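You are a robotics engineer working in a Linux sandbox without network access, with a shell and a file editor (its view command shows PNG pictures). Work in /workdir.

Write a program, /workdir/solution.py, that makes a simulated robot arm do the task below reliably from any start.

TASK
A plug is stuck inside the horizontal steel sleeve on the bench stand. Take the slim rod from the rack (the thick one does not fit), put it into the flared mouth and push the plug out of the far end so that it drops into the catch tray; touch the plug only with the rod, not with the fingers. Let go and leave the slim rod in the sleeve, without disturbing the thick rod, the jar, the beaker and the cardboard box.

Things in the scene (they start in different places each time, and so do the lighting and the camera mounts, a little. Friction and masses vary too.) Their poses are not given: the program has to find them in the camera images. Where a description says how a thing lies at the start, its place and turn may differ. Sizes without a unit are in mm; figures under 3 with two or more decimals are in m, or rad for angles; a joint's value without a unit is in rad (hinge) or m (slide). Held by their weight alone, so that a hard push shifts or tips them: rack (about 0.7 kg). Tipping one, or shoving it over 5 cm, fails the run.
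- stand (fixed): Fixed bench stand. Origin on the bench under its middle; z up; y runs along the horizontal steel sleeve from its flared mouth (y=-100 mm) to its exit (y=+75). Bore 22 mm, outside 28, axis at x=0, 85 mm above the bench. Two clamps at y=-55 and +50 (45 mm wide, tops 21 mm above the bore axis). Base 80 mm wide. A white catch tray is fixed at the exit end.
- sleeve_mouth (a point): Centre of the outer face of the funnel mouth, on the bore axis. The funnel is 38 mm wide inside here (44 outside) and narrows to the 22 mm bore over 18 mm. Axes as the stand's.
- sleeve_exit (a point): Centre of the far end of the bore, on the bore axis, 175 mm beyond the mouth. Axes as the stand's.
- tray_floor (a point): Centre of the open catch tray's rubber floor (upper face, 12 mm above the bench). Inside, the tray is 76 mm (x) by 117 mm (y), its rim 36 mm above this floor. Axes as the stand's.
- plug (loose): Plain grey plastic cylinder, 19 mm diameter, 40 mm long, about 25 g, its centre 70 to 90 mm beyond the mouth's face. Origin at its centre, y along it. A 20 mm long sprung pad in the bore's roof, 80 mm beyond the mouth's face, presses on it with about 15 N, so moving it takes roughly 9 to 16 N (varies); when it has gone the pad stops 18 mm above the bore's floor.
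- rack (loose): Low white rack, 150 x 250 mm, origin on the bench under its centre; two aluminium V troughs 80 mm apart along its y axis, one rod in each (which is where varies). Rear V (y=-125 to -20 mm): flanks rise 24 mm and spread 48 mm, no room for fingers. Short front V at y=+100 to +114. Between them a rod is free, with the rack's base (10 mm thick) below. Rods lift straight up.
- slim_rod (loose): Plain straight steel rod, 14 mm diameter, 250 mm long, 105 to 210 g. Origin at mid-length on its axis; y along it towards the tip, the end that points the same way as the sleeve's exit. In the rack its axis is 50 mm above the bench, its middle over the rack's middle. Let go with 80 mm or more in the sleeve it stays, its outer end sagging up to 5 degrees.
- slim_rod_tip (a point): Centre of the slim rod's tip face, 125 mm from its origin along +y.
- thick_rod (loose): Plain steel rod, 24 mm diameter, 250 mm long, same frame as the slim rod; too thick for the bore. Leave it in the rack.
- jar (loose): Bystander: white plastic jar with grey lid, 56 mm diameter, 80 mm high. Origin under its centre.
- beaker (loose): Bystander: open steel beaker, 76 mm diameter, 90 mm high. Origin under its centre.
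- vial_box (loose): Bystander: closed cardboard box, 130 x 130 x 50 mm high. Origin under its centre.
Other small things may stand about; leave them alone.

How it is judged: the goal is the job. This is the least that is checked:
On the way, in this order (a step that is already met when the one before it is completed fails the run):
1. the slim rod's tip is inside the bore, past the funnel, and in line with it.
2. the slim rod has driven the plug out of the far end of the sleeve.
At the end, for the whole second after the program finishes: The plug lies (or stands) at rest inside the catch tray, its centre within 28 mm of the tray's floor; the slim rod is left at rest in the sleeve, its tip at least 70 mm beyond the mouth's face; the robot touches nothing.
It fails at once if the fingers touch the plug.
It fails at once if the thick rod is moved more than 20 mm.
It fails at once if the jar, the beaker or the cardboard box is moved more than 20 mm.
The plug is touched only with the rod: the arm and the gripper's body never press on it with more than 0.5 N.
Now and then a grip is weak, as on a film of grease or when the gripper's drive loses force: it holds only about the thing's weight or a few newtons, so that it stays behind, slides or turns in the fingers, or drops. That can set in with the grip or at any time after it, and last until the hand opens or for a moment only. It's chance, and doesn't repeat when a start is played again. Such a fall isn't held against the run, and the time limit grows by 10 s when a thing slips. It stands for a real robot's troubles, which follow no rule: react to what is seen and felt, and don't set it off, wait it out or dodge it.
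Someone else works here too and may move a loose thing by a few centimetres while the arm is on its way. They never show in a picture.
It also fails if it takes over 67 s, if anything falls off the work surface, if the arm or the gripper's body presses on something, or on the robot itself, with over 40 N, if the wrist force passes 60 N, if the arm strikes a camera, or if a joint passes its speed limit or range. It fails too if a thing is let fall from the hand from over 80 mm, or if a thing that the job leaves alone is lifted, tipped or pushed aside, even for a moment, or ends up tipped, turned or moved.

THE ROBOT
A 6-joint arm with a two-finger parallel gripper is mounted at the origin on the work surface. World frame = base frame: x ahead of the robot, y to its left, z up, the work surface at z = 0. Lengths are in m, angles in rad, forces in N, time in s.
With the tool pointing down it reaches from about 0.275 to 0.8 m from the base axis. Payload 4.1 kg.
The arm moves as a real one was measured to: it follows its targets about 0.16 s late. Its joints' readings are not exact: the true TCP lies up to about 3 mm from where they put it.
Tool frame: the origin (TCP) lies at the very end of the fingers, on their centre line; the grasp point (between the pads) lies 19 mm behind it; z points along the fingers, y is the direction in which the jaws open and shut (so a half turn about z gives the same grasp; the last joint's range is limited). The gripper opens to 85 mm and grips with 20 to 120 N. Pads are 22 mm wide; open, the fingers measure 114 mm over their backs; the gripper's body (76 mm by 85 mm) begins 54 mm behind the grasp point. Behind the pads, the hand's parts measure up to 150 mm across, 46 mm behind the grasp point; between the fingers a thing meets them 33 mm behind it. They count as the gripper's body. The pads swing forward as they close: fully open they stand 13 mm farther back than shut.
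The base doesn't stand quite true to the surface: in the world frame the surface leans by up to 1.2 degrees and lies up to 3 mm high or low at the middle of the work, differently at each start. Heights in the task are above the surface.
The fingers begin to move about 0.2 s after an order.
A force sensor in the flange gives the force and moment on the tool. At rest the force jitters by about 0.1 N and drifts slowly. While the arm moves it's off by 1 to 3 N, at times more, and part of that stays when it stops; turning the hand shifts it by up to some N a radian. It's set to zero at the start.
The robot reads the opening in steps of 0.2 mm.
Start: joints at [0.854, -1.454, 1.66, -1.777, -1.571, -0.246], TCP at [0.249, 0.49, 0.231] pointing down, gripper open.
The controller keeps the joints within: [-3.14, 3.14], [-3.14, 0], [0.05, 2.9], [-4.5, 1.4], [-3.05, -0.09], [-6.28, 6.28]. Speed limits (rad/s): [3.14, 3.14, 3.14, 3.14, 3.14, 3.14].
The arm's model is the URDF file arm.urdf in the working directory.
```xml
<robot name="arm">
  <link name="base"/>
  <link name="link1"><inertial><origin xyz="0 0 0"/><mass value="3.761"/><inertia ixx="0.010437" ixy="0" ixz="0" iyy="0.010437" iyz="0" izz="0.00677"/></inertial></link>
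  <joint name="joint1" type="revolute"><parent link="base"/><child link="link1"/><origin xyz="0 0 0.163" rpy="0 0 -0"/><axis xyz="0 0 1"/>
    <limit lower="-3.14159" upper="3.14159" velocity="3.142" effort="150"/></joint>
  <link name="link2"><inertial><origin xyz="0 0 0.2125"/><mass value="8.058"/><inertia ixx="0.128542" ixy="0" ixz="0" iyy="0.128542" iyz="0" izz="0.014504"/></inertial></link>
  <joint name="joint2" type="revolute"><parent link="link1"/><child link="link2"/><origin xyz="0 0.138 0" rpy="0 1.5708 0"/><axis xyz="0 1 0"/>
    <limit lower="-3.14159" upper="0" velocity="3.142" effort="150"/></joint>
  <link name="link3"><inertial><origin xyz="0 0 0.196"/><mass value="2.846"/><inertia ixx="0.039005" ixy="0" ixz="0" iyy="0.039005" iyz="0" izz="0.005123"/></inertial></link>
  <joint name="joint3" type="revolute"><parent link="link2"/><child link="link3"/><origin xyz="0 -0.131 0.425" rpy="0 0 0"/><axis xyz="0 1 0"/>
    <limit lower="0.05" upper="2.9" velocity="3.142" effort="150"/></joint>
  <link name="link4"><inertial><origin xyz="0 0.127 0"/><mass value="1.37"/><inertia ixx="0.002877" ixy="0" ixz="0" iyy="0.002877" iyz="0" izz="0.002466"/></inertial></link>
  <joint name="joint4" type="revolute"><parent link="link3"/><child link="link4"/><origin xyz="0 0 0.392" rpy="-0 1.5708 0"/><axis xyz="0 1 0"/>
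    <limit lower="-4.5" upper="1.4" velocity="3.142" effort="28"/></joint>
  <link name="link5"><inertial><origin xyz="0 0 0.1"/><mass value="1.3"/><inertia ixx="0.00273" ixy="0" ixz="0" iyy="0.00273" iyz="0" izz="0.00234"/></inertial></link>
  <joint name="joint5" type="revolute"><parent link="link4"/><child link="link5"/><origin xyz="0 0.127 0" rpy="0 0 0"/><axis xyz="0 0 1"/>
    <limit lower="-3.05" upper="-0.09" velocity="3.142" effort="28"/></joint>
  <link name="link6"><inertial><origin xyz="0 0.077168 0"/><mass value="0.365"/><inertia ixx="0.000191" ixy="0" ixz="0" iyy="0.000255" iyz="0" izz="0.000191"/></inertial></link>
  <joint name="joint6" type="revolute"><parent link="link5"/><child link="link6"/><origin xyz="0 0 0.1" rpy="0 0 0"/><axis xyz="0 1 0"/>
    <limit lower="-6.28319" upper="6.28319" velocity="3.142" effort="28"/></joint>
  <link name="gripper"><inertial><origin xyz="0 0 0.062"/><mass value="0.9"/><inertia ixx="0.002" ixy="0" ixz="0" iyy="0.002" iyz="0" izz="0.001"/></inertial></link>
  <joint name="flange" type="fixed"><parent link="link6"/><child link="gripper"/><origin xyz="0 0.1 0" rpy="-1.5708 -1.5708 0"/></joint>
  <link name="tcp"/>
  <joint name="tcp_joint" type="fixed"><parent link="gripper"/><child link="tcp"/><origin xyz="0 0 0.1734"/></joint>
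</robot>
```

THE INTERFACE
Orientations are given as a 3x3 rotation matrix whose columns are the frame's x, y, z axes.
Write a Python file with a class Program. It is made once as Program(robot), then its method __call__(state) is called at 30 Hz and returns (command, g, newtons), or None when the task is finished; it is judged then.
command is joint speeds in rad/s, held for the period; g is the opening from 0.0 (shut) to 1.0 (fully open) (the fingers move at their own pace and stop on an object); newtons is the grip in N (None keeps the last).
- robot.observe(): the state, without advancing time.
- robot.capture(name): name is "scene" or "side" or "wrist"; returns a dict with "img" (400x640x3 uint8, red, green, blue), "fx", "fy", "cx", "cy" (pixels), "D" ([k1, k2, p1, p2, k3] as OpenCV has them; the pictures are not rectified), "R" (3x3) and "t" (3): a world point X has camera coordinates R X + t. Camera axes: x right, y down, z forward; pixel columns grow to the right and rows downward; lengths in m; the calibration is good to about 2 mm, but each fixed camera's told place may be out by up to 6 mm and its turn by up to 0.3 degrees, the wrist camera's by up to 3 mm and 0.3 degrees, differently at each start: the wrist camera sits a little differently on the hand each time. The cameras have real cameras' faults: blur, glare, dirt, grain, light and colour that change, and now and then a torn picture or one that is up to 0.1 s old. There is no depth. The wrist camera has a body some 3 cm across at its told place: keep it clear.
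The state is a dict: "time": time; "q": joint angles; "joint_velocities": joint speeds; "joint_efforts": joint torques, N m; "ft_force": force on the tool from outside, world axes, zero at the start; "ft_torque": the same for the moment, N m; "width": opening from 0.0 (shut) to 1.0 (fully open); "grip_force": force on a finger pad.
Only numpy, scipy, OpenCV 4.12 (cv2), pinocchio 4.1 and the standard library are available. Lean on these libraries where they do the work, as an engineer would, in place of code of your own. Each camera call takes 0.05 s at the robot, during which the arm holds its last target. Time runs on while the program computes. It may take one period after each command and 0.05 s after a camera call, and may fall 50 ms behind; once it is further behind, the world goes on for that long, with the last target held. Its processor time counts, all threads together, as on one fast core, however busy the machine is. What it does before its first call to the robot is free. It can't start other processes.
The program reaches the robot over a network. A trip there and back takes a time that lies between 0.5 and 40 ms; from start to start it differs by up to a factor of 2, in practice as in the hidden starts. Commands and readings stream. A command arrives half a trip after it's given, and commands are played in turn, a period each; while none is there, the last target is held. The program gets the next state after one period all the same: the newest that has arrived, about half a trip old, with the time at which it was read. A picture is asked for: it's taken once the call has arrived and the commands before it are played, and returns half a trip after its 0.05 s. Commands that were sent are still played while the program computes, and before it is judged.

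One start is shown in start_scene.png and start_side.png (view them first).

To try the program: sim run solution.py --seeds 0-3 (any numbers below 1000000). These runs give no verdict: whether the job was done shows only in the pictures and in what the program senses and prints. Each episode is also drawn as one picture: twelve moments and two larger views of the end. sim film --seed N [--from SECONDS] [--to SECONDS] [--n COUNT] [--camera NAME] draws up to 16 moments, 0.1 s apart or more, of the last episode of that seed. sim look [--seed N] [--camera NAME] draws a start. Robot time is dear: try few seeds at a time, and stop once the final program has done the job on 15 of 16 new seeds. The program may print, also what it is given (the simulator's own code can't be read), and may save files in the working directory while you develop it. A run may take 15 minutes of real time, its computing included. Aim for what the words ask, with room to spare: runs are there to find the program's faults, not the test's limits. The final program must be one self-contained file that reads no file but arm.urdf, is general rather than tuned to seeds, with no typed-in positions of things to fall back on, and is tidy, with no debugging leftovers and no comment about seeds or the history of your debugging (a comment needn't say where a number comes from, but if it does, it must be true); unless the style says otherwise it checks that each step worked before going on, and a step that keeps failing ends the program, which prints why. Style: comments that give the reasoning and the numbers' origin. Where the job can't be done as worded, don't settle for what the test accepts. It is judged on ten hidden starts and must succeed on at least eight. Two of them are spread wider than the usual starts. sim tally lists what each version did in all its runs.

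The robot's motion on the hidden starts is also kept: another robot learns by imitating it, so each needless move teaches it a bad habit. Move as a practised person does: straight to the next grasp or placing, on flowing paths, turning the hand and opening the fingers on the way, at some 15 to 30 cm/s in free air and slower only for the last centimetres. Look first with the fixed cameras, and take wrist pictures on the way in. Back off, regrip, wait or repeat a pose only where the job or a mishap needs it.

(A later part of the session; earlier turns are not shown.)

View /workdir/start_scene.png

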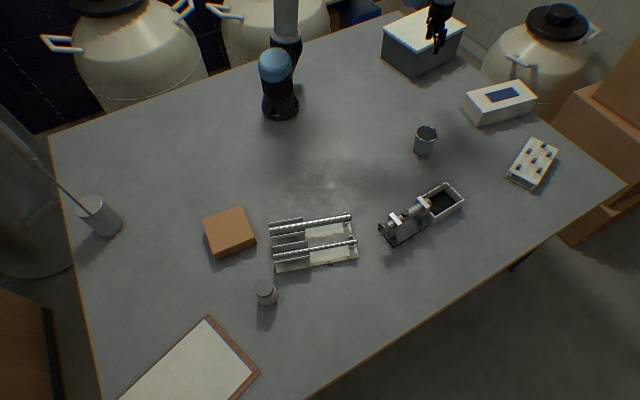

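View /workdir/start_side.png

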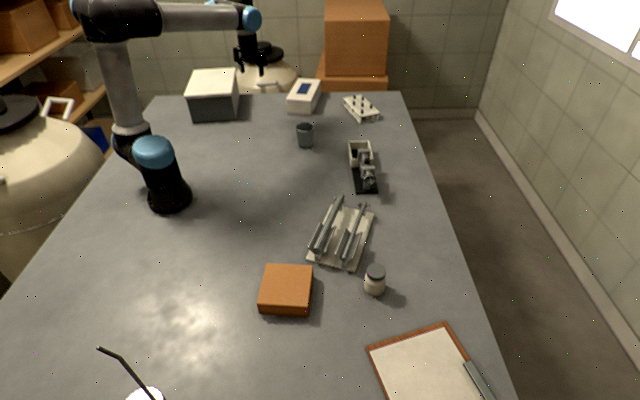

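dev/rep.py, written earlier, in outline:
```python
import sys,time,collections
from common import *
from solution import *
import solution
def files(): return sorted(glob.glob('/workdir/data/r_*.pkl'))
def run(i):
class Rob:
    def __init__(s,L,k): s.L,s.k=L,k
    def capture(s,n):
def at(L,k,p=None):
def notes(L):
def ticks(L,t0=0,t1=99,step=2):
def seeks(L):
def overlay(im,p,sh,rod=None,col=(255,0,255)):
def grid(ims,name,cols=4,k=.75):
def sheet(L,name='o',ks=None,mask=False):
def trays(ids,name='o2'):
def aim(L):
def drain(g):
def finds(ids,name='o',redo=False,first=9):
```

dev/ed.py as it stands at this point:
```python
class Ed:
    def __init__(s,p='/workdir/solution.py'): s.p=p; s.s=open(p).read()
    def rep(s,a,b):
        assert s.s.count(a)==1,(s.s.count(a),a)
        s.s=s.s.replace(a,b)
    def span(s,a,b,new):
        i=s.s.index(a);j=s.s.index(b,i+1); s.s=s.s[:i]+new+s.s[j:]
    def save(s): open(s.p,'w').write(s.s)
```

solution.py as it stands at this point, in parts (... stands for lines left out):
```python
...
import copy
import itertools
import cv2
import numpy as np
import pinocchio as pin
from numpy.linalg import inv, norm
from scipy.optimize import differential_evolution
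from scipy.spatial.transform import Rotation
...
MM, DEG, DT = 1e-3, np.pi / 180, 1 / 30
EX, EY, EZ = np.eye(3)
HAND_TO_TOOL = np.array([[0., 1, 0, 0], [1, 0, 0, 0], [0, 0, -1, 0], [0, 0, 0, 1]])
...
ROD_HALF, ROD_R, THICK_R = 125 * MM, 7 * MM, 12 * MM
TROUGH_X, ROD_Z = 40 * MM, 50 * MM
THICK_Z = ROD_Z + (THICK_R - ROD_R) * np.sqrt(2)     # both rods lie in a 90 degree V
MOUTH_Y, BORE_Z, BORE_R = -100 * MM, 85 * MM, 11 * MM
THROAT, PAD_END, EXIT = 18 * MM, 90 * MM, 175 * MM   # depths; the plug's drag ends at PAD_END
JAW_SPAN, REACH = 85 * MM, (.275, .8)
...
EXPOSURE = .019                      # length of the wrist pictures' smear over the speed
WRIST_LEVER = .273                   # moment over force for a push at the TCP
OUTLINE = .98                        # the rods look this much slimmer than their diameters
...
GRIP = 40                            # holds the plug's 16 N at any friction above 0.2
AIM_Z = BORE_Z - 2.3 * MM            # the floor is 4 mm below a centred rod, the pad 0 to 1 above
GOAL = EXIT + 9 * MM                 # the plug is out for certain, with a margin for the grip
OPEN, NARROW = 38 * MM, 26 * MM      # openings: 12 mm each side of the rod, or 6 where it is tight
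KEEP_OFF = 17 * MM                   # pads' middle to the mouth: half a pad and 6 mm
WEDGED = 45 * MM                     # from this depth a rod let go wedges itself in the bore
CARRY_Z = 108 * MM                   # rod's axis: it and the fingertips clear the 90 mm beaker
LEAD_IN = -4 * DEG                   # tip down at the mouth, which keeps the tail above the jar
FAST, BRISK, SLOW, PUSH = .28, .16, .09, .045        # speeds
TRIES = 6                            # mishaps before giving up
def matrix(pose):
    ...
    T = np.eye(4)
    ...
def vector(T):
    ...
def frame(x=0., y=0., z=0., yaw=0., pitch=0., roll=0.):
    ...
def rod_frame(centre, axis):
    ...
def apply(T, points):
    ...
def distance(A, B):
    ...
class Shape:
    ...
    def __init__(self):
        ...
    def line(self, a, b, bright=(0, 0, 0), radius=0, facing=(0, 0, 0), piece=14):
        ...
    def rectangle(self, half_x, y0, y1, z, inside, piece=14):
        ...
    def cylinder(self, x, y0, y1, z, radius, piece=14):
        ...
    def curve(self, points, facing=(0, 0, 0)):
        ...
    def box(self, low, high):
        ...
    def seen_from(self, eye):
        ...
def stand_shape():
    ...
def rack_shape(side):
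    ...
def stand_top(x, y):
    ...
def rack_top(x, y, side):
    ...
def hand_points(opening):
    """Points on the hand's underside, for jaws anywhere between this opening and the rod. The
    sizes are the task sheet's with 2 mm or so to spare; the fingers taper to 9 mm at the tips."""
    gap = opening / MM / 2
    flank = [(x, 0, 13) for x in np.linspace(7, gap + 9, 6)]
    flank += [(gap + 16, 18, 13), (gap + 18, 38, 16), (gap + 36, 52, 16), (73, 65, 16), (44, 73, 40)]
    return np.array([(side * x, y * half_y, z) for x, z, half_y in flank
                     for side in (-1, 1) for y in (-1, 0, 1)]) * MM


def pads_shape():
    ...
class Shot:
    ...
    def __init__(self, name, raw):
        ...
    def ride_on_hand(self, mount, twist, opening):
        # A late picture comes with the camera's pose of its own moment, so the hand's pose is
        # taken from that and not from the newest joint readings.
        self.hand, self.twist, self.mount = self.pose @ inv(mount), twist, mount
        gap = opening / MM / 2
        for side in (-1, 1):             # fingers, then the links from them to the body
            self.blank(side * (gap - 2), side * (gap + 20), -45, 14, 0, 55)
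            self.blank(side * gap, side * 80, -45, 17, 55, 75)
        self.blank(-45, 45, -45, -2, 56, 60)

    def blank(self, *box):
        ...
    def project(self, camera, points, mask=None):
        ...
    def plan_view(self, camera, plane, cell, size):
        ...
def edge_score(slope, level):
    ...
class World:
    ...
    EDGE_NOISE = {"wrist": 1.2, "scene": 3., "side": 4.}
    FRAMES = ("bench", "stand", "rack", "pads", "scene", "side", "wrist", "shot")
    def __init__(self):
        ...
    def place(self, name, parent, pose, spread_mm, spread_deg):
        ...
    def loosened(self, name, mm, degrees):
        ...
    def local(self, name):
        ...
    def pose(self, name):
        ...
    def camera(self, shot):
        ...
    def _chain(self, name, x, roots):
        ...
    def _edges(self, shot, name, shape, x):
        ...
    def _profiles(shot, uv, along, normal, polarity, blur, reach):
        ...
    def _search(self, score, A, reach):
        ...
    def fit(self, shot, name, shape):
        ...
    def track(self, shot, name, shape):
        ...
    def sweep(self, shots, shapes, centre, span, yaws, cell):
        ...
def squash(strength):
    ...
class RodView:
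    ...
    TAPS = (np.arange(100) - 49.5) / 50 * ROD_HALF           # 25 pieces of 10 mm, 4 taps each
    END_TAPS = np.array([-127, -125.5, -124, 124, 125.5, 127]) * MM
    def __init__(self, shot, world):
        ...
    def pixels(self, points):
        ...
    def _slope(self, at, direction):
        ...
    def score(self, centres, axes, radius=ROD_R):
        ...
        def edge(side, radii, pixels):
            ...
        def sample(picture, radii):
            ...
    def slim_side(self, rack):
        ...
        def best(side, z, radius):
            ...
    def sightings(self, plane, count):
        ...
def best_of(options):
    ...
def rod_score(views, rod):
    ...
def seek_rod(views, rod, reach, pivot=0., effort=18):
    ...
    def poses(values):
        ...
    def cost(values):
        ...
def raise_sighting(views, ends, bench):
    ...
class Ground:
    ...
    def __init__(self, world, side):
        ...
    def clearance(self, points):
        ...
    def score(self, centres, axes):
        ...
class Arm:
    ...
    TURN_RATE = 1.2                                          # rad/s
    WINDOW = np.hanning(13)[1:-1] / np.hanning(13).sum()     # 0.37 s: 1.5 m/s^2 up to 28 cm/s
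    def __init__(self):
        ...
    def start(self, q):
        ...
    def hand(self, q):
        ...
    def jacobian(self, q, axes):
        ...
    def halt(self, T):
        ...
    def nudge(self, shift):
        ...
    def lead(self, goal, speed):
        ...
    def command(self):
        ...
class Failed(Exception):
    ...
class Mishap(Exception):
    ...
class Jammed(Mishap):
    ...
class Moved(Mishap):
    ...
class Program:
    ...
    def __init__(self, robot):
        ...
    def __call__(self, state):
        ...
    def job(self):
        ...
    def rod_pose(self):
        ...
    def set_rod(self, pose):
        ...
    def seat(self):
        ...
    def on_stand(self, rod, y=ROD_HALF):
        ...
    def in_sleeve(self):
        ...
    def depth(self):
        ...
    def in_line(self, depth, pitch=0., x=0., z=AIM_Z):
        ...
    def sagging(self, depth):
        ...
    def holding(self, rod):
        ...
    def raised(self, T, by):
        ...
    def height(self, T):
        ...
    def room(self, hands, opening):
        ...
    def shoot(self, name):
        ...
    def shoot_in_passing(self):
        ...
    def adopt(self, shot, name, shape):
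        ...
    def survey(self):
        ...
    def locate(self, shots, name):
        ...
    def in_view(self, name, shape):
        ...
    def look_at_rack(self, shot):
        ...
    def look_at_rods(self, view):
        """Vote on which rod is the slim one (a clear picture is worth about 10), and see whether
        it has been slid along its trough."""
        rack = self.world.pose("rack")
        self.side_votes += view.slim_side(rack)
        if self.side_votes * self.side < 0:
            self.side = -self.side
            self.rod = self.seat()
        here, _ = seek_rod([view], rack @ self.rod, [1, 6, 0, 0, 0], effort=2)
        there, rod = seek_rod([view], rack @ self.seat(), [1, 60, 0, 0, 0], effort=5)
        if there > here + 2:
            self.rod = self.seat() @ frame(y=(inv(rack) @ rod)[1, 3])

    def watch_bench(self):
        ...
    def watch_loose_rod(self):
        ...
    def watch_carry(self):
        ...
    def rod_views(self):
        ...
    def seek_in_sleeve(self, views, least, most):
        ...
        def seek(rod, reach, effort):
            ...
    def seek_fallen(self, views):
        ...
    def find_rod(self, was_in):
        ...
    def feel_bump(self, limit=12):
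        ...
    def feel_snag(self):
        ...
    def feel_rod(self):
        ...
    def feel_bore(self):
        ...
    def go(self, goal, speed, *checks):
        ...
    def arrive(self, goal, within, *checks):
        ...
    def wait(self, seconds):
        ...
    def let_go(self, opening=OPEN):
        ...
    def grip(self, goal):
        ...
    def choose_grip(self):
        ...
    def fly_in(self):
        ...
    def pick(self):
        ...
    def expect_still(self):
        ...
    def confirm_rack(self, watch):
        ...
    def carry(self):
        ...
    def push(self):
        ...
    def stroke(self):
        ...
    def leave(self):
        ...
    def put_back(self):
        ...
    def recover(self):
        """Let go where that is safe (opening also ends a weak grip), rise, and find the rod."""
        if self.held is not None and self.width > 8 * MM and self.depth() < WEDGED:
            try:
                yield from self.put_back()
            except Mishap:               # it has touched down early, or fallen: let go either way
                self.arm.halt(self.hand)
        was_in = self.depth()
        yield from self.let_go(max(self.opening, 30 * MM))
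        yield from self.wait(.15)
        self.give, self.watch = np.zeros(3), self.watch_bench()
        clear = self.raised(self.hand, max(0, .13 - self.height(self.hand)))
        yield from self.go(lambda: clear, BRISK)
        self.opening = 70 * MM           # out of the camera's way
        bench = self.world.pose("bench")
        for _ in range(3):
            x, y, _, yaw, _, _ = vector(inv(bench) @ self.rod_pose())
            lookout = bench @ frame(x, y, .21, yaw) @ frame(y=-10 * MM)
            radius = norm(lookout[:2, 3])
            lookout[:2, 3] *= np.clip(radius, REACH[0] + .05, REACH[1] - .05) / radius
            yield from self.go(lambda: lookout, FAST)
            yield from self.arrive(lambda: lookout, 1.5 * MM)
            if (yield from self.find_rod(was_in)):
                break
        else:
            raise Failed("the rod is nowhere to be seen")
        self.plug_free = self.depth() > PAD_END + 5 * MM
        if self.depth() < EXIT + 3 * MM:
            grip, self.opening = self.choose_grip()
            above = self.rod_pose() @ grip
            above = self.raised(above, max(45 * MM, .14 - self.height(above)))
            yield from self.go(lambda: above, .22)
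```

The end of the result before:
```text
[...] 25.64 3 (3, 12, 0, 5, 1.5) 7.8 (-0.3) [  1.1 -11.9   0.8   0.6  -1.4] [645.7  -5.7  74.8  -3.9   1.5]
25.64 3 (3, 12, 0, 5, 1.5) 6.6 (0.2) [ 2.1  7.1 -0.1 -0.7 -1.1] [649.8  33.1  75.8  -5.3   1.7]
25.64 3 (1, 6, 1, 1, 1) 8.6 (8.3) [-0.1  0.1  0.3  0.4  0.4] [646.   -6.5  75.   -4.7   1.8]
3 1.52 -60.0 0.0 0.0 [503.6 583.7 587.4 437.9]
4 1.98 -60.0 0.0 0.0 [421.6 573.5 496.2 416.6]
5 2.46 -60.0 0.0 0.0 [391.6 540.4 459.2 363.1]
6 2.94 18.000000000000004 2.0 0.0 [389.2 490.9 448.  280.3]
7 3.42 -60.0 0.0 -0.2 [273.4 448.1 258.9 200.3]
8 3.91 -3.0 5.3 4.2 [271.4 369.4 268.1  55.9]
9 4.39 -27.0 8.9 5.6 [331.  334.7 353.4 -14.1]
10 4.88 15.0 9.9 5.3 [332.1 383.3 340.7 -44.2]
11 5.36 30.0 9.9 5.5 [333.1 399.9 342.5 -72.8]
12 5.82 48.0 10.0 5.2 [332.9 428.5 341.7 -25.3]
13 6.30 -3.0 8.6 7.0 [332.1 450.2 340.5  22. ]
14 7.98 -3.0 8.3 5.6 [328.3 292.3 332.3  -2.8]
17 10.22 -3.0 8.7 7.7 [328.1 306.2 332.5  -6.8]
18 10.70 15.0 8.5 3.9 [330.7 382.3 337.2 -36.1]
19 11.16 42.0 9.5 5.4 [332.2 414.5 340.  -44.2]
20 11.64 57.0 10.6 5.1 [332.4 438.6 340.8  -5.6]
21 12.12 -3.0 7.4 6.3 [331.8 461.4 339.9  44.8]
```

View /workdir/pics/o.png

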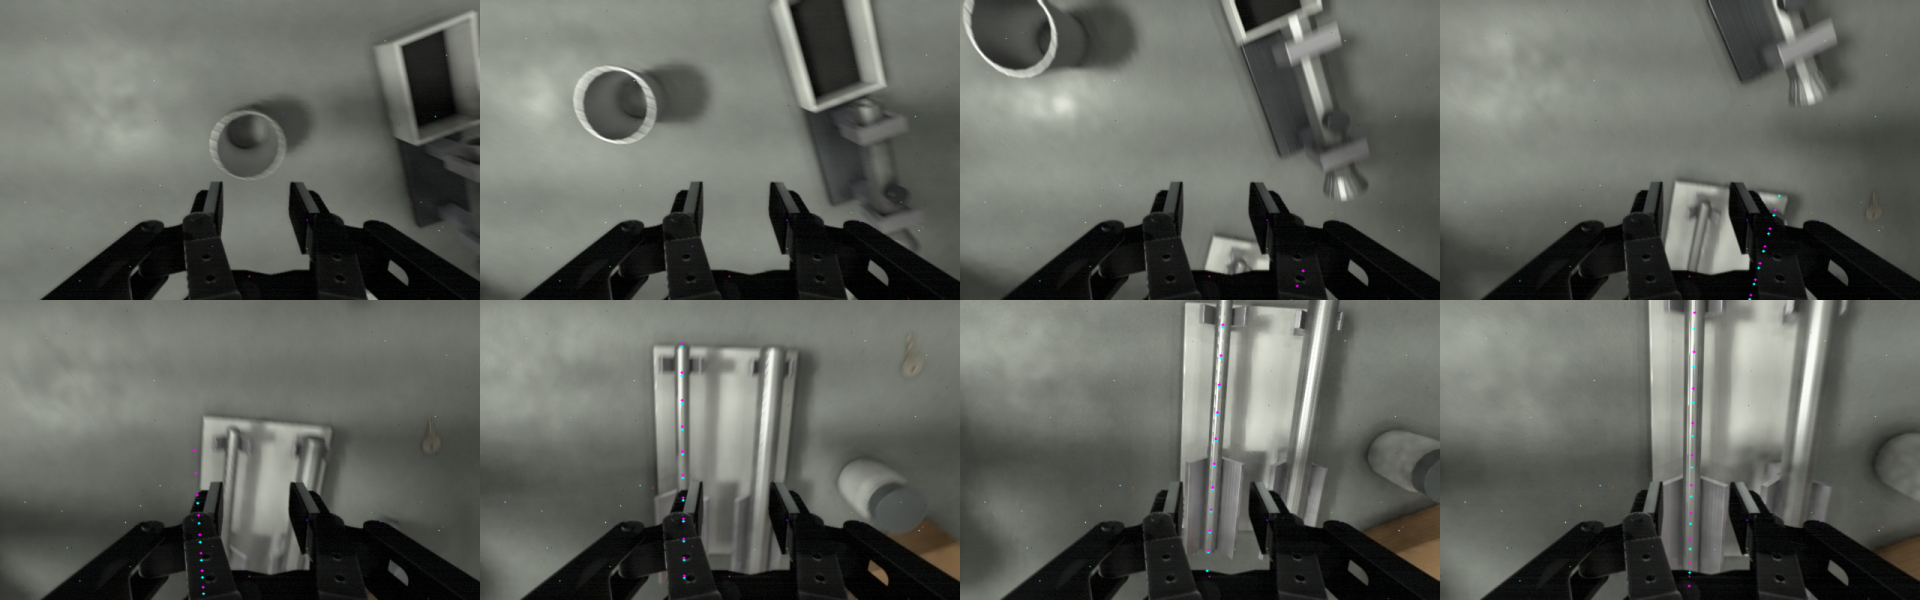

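```bash
cd /workdir/dev; cat > t14.py <<'E'
from rep import *
ims=[]
for i,k in (('752594',10),('752594',14),('984398',9),('237144',12),('770368',9),('726359',13)):
    L=run(i)
    while L['caps'][k][0]!='wrist':k+=1
    p=at(L,k);sh=p.shoot('wrist');v=RodView(sh,p.world)
    im=(np.exp(v.shade)-15).clip(0,255);im=cv2.cvtColor((255*(im/255)**.6).astype('uint8'),cv2.COLOR_GRAY2RGB)
    im[v.free==0,2]=140;ims.append(im);print(sh.D,vector(p.mount)*U)
grid(ims,'o',3,1)
E
python3 t14.py
```

View /workdir/pics/o.png

```text
[-0.1  0.1  0.   0.   0. ] [  -8.9   73.5  142.2  180.    16.7 -180. ]
[-0.1  0.1  0.   0.   0. ] [  -8.9   73.5  142.2  180.    16.7 -180. ]
[-0.1  0.1  0.   0.   0. ] [  -8.9   73.5  142.1  180.    16.7 -180. ]
[-0.1  0.1  0.   0.   0. ] [  -8.9   73.5  142.2  180.    16.7 -180. ]
[-0.1  0.1  0.   0.   0. ] [  -8.9   73.5  142.1  180.    16.7 -180. ]
[-0.1  0.1  0.   0.   0. ] [  -8.9   73.5  142.2  180.    16.7 -180. ]
```

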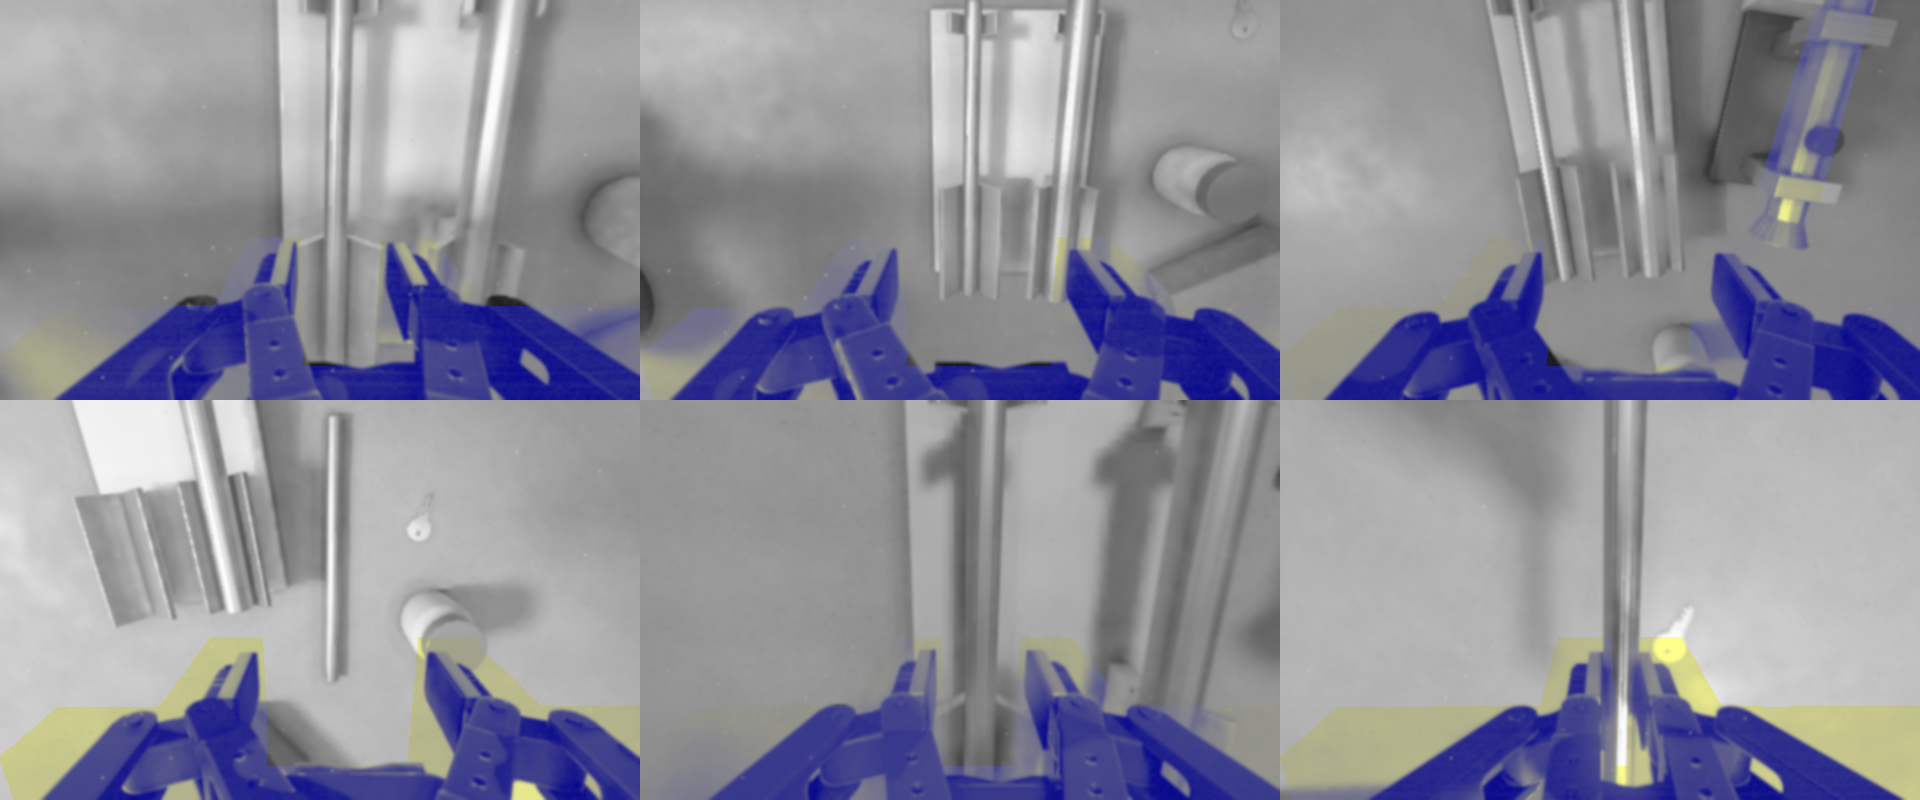

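```bash
cd /workdir/dev; cat > e.py <<'E'
from ed import *
e=Ed()
e.rep('''        gap = opening / MM / 2
        for side in (-1, 1):             # fingers, then the links from them to the body
            self.blank(side * (gap - 2), side * (gap + 20), -45, 14, 0, 55)
            self.blank(side * gap, side * 80, -45, 17, 55, 75)
        self.blank(-45, 45, -45, -2, 56, 60)
''','''        # The boxes are oversize by the 3 mm that the camera may be off its told place.
        gap = opening / MM / 2
        for side in (-1, 1):             # fingers, then the links from them to the body
            self.blank(side * (gap - 2), side * (gap + 20), -45, 14, 0, 55)
            self.blank(side * (gap - 4), side * 80, -45, 21, 55, 75)
        self.blank(-45, 45, -45, 5, 56, 60)
''')
e.rep("lookout = bench @ frame(x, y, .21, yaw) @ frame(y=-10 * MM)","lookout = bench @ frame(x, y, .22, yaw) @ frame(y=15 * MM)    # both ends in view")
e.save()
E
python3 e.py; cat > t15.py <<'E'
from rep import *
res=[]
for f in range(len(files())):
    L=run(f);car=[s['n'] for n,s in L['marks'] if n in('carry','recover')][0];row=[]
    for k,(n,c,st) in enumerate(L['caps'][:car]):
        if n!='wrist' or k<3: continue
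        q=at(L,k+1)
        if not q.rack_seen: continue
        p=at(L,k);sh=p.shoot('wrist');v=RodView(sh,q.world);rod=q.world.pose('rack')@q.seat()
        here,_=seek_rod([v],rod,[1,6,0,0,0],effort=2);there,r=seek_rod([v],rod,[1,60,0,0,0],effort=5)
        o=[]
        for d in(-.03,.03):
            h,_=seek_rod([v],rod@frame(y=d),[1,6,0,0,0],effort=2);o.append(there-h)
        row.append('%.1f@%d[row %d; %.1f %.1f]'%(there-here,(inv(rod)@r)[1,3]*1e3,v.pixels(apply(rod,ROD_HALF*EY))[1],*o));res.append(there-here)
    print(L['name'],*row)
print(np.sort(res)[-8:])
E
python3 t15.py
```

```text
782423
474853
312733
856160
153557
098629
237144
876393
305052
635686
983776
644844
161391
916557
506873
737417
981419 0.1@0[row 195; 2.2 5.5] 0.2@-3[row 114; 1.5 2.3] -0.2@-3[row 0; 2.0 1.5] 0.0@5[row -49; 0.3 0.0]
949686 0.0@-3[row 191; 1.7 3.7] -0.1@-6[row 102; 1.2 1.7] -0.1@-2[row 8; 2.2 1.8] 0.0@-14[row -38; 0.2 0.0]
645565 0.1@6[row 156; 2.3 2.8] 0.0@-3[row 40; 1.1 1.2] -0.0@43[row -22; 0.4 -0.0] 0.1@0[row -72; 0.3 0.1]
670739 -0.0@-2[row 183; 2.0 3.0] -0.2@-4[row 74; 1.1 1.1] 0.2@-14[row -10; 0.5 0.2] 0.2@-27[row -54; -0.1 0.2]
279274 -0.1@5[row 167; 2.1 2.6] -0.1@-2[row 67; 1.7 1.6] 0.1@-3[row -9; 1.0 0.2] 0.1@24[row -55; 0.1 0.1]
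622805 -0.5@-3[row 200; 1.2 3.2] 0.0@-2[row 82; 1.4 1.6] -0.2@-5[row -4; 1.6 0.4] 0.0@-2[row -47; 0.4 0.0]
184391 0.1@8[row 185; 1.8 2.3] -0.1@-3[row 65; 1.1 1.2] 0.1@7[row -9; 0.5 0.1] 0.0@14[row -53; 0.3 0.0]
603865 0.0@0[row 181; 0.7 3.8] -0.1@-1[row 95; 2.0 0.2] -0.2@-2[row 12; 2.3 2.5] 0.1@-9[row -27; 0.4 0.1] 0.2@-19[row -76; 0.2 0.2]
286651 0.1@4[row 124; 2.0 2.3] -0.0@-2[row 3; 1.1 0.7] 0.0@-5[row -43; 0.2 0.0]
656608 0.0@0[row 208; 1.2 2.5] 0.0@-3[row 75; 1.7 1.5] 0.3@38[row -10; 0.8 0.3] 0.0@-6[row -63; -0.1 0.0]
673952 -0.1@-3[row 97; 0.7 0.8] -0.4@0[row 2; 1.0 0.4] 0.1@50[row -23; 0.6 0.1]
978805 0.4@7[row 196; 1.8 3.7] -0.1@-1[row 77; 1.8 2.4] -0.1@-4[row 3; 2.1 1.8] 0.2@48[row -41; 0.5 0.2]
984398 -0.0@-3[row 187; 2.1 3.9] -0.1@-1[row 85; 1.5 3.1] -0.2@-2[row -1; 1.6 2.0] -0.0@15[row -49; -0.1 -0.0]
770368 0.1@2[row 145; 1.0 2.5] -0.0@0[row 28; 1.5 1.6] 0.1@-14[row -24; 0.3 0.1] 0.1@13[row -76; 0.0 0.1]
726359 -0.0@-2[row 149; 1.8 4.4] 1.4@15[row 123; 0.5 0.4] -0.4@-1[row -4; 1.2 0.4] 0.7@36[row -94; 0.7 0.5] 0.0@49[row -72; 0.2 0.0]
752594 0.1@-39[row 200; 0.0 0.6] 0.0@-3[row 55; 2.2 2.4] 0.0@-5[row -14; 0.3 0.7] 0.1@55[row -44; 0.0 0.1] 0.0@-14[row -72; 0.0 0.0] -0.0@-12[row -25; -0.0 -0.0] -0.4@-4[row 22; 2.2 1.8]
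[0.2 0.2 0.2 0.2 0.3 0.4 0.7 1.4]
```

```bash
cd /workdir/dev; cat > e.py <<'E'
from ed import *
e=Ed()
e.rep("        if there > here + 2:\n            self.rod = self.seat() @","        if there > here + 1.5:           # a rod that hasn't moved gains under 0.5\n            self.rod = self.seat() @")
e.save()
E
python3 e.py; cat > t16.py <<'E'
from rep import *
ids=[run(i)['name'] for i in range(len(files())) if any(n=='find_rod' for n,s in run(i)['marks'])]
print(ids)
finds(ids,redo=True,first=2)
E
python3 t16.py
```

View /workdir/pics/o.png

```text
['153557', '098629', '237144', '876393', '305052', '635686', '983776', '644844', '161391', '916557', '506873', '737417', '286651', '984398', '752594']
153557 12 True True depth 0 [528.6 -42.6  49.8  12.6   0.7] 6.5s
153557 20 True True depth 0 [527.1 -40.2  51.3  11.6  -0.5] 6.4s
098629 13 True False depth 0 [611.3 -48.5   3.4  -3.7   1.3] 6.5s
237144 12 True False depth 0 [ 600.4 -232.2   13.4   -8.3    3.3] 6.5s
237144 19 True True depth 0 [ 442.6 -121.8   52.8    0.7   -0.4] 4.3s
876393 13 True False depth 39 [586.  -53.1  56.   -3.7  13.4] 0.9s
305052 13 True False depth 0 [ 608.3 -152.4    4.7   -7.8   -0.5] 4.2s
635686 12 True False depth 0 [599.1  15.9   6.5   7.4   0.6] 4.9s
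983776 10 True False depth 0 [630.5 -59.9   1.9  -6.6  -0.2] 4.7s
644844 12 True False depth 0 [472.  -96.8  51.9 -19.3  -1. ] 5.6s
161391 12 True False depth 49 [528.8  48.   60.5  -5.6  13. ] 1.1s
916557 10 True True depth 0 [ 496.8 -141.5   48.9   12.1   -1.1] 6.5s
506873 12 True False depth 0 [ 874.5 -141.2    6.8   18.6   -0.1] 6.4s
737417 12 True False depth 0 [380.6  42.2   4.1 -24.5   0.7] 6.8s
286651 14 True True depth 0 [551.4 -47.3  52.4  12.1  -0.3] 6.4s
984398 9 True False depth 0 [489.4 -75.6  43.1  16.2 -13. ] 6.4s
984398 21 True False depth 0 [ 691.5 -267.4    6.3    6.7    0.5] 6.8s
752594 14 True True depth 0 [ 425.7 -148.    49.4  -39.6   -0.9] 4.6s
752594 22 True True depth 0 [ 425.8 -147.7   49.5  -39.5   -0.9] 4.4s
```

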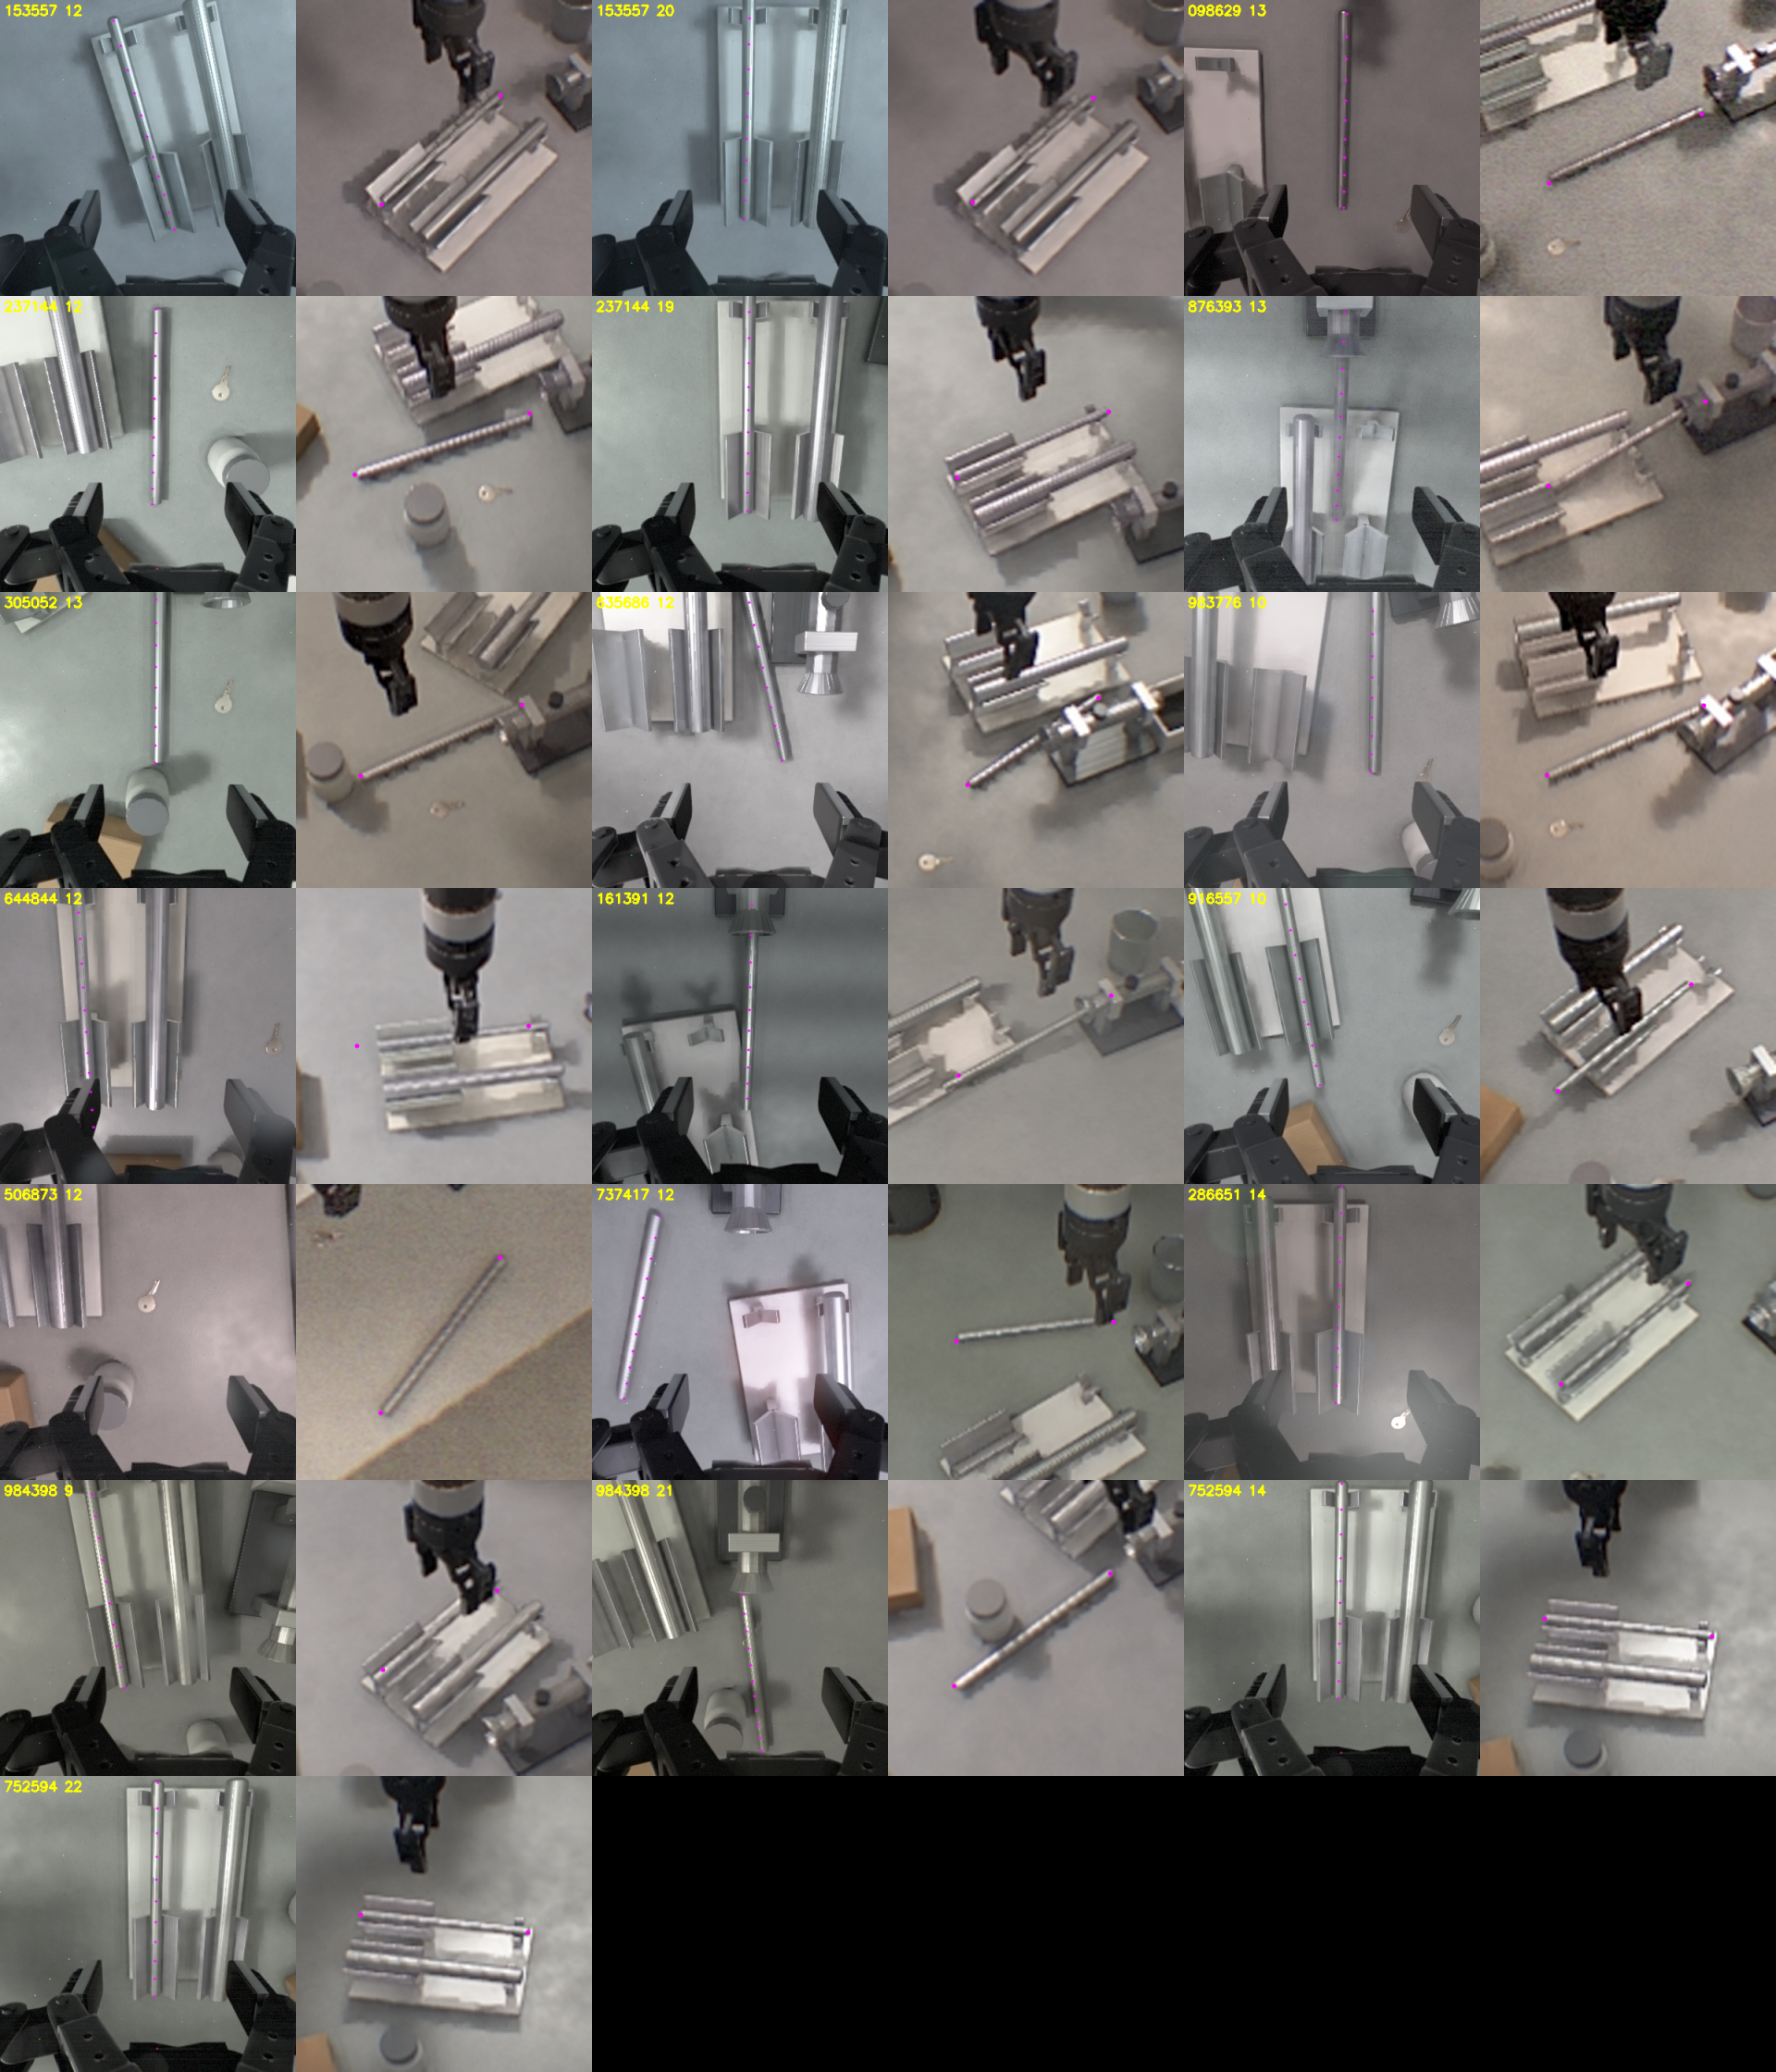

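```bash
cd /workdir/dev; export OMP_NUM_THREADS=1 OPENBLAS_NUM_THREADS=1; cat > t17.py <<'E'
from rep import *
_s=solution.seek_rod
def sk(views,rod,reach,*a,**k):
    s,r=_s(views,rod,reach,*a,**k)
    if len(views)==4 and s>4: print('  ',reach,'%.1f'%s,np.array([rod_score([v],r) for v in views]),(vector(inv(P.world.pose('rack')@P.seat())@r)*U)[:5])
    return s,r
solution.seek_rod=sk
for i,k in(('984398',9),('644844',12),('237144',12),('153557',20),('916557',10)):
    L=run(i);P=at(L,k);t=time.process_time();print(i);drain(P.find_rod(P.depth()));print(time.process_time()-t)
E
python3 t17.py
```

```text
984398
   [0.7, 80, 0, 0.2, 0] 5.0 [ 8.2 -0.9 -1.9 -0.4] [ 0.2 -3.8  0.   0.   0. ]
   [7, 40, 5, 2, 2.5] 6.2 [ 6.6  1.5  1.6 -3.5] [ -0.1  10.7  -5.9   2.4 -15.2]
   [7, 40, 5, 2, 2.5] 4.4 [ 5.4  3.3 -1.3 -3. ] [ 94.8 -11.1  41.3  -1.1 -12.5]
   [3, 15, 4, 1, 2] 8.3 [ 6.9  1.3  1.4 -1.3] [  0.1   5.5  -5.4   2.1 -13.3]
5.615548800999999
644844
   [0.7, 80, 0, 0.2, 0] 4.0 [ 4.9  0.2  1.2 -2.3] [  0.2 -38.9   0.   -0.1   0. ]
   [7, 40, 5, 2, 2.5] 6.3 [ 5.1  0.4  0.8 -0. ] [  2.  -33.2   3.    0.7  -0.9]
   [3, 15, 4, 1, 2] 6.6 [ 5.6  0.4  0.8 -0.1] [  1.5 -33.2   2.3   0.3  -0.4]
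4.043507938000001
237144
   [6, 25, 6, 12, 9] 5.6 [ 6.7 -1.4  0.6 -0.4] [160.3 -91.   -9.7  -7.8  16.3]
   [7, 40, 0, 2, 0] 8.2 [ 9.1 -0.2  0.8 -1.5] [ 158.  -105.   -42.6   -8.8    0. ]
   [7, 40, 5, 2, 2.5] 11.1 [ 9.8  3.6  0.8 -3.2] [ 158.4 -108.3  -34.    -8.5    3.6]
   [7, 40, 0, 2, 0] 4.5 [ 0.4  1.3  4.2 -1.4] [ 172.1 -104.   -42.6   -7.8   -0. ]
   [7, 40, 5, 2, 2.5] 5.6 [ 0.1  1.8  4.5 -0.9] [ 172.  -103.6  -41.1   -7.7   -0.4]
   [7, 40, 5, 2, 2.5] 4.2 [ 5.7  1.2  1.2 -3.9] [ 158.7 -105.2  -23.8   -9.4    7.8]
   [3, 15, 4, 1, 2] 11.8 [ 9.7  4.1  1.  -3.1] [ 157.9 -108.   -35.1   -8.9    3.2]
4.065709301
153557
   [0.7, 80, 0, 0.2, 0] 7.0 [ 7.2 -0.3  1.3 -1.2] [ 0.1 74.6  0.  -0.   0. ]
   [7, 40, 5, 2, 2.5] 10.2 [ 7.6 -0.5  3.2 -0.1] [-0.8  6.5  2.  -0.7 -0.5]
   [3, 15, 4, 1, 2] 10.9 [ 7.8  0.3  3.5 -0.7] [-0.7  5.7  1.7 -0.9 -1.3]
4.850919450000001
916557
   [0.7, 80, 0, 0.2, 0] 7.0 [ 7.6  1.1  0.6 -2.3] [  0.  -63.    0.   -0.1   0. ]
   [7, 40, 5, 2, 2.5] 4.9 [ 6.1  1.6  0.9 -3.7] [-72.6  11.5  34.2   2.   -5.7]
   [7, 40, 5, 2, 2.5] 9.2 [ 7.4  1.4  0.9 -0.6] [  0.2 -55.8   1.1   0.4  -3.9]
   [7, 40, 5, 2, 2.5] 9.2 [ 7.2  2.2  0.4 -0.7] [  0.4 -56.3   1.   -0.1  -1.4]
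   [7, 40, 5, 2, 2.5] 8.0 [ 4.   1.1  3.7 -0.7] [ 33.3   1.8 -30.7   0.2  -0.6]
   [3, 15, 4, 1, 2] 10.0 [ 7.7  2.   0.7 -0.4] [  0.4 -57.2   1.3  -0.   -1.8]
4.931685895999998
```

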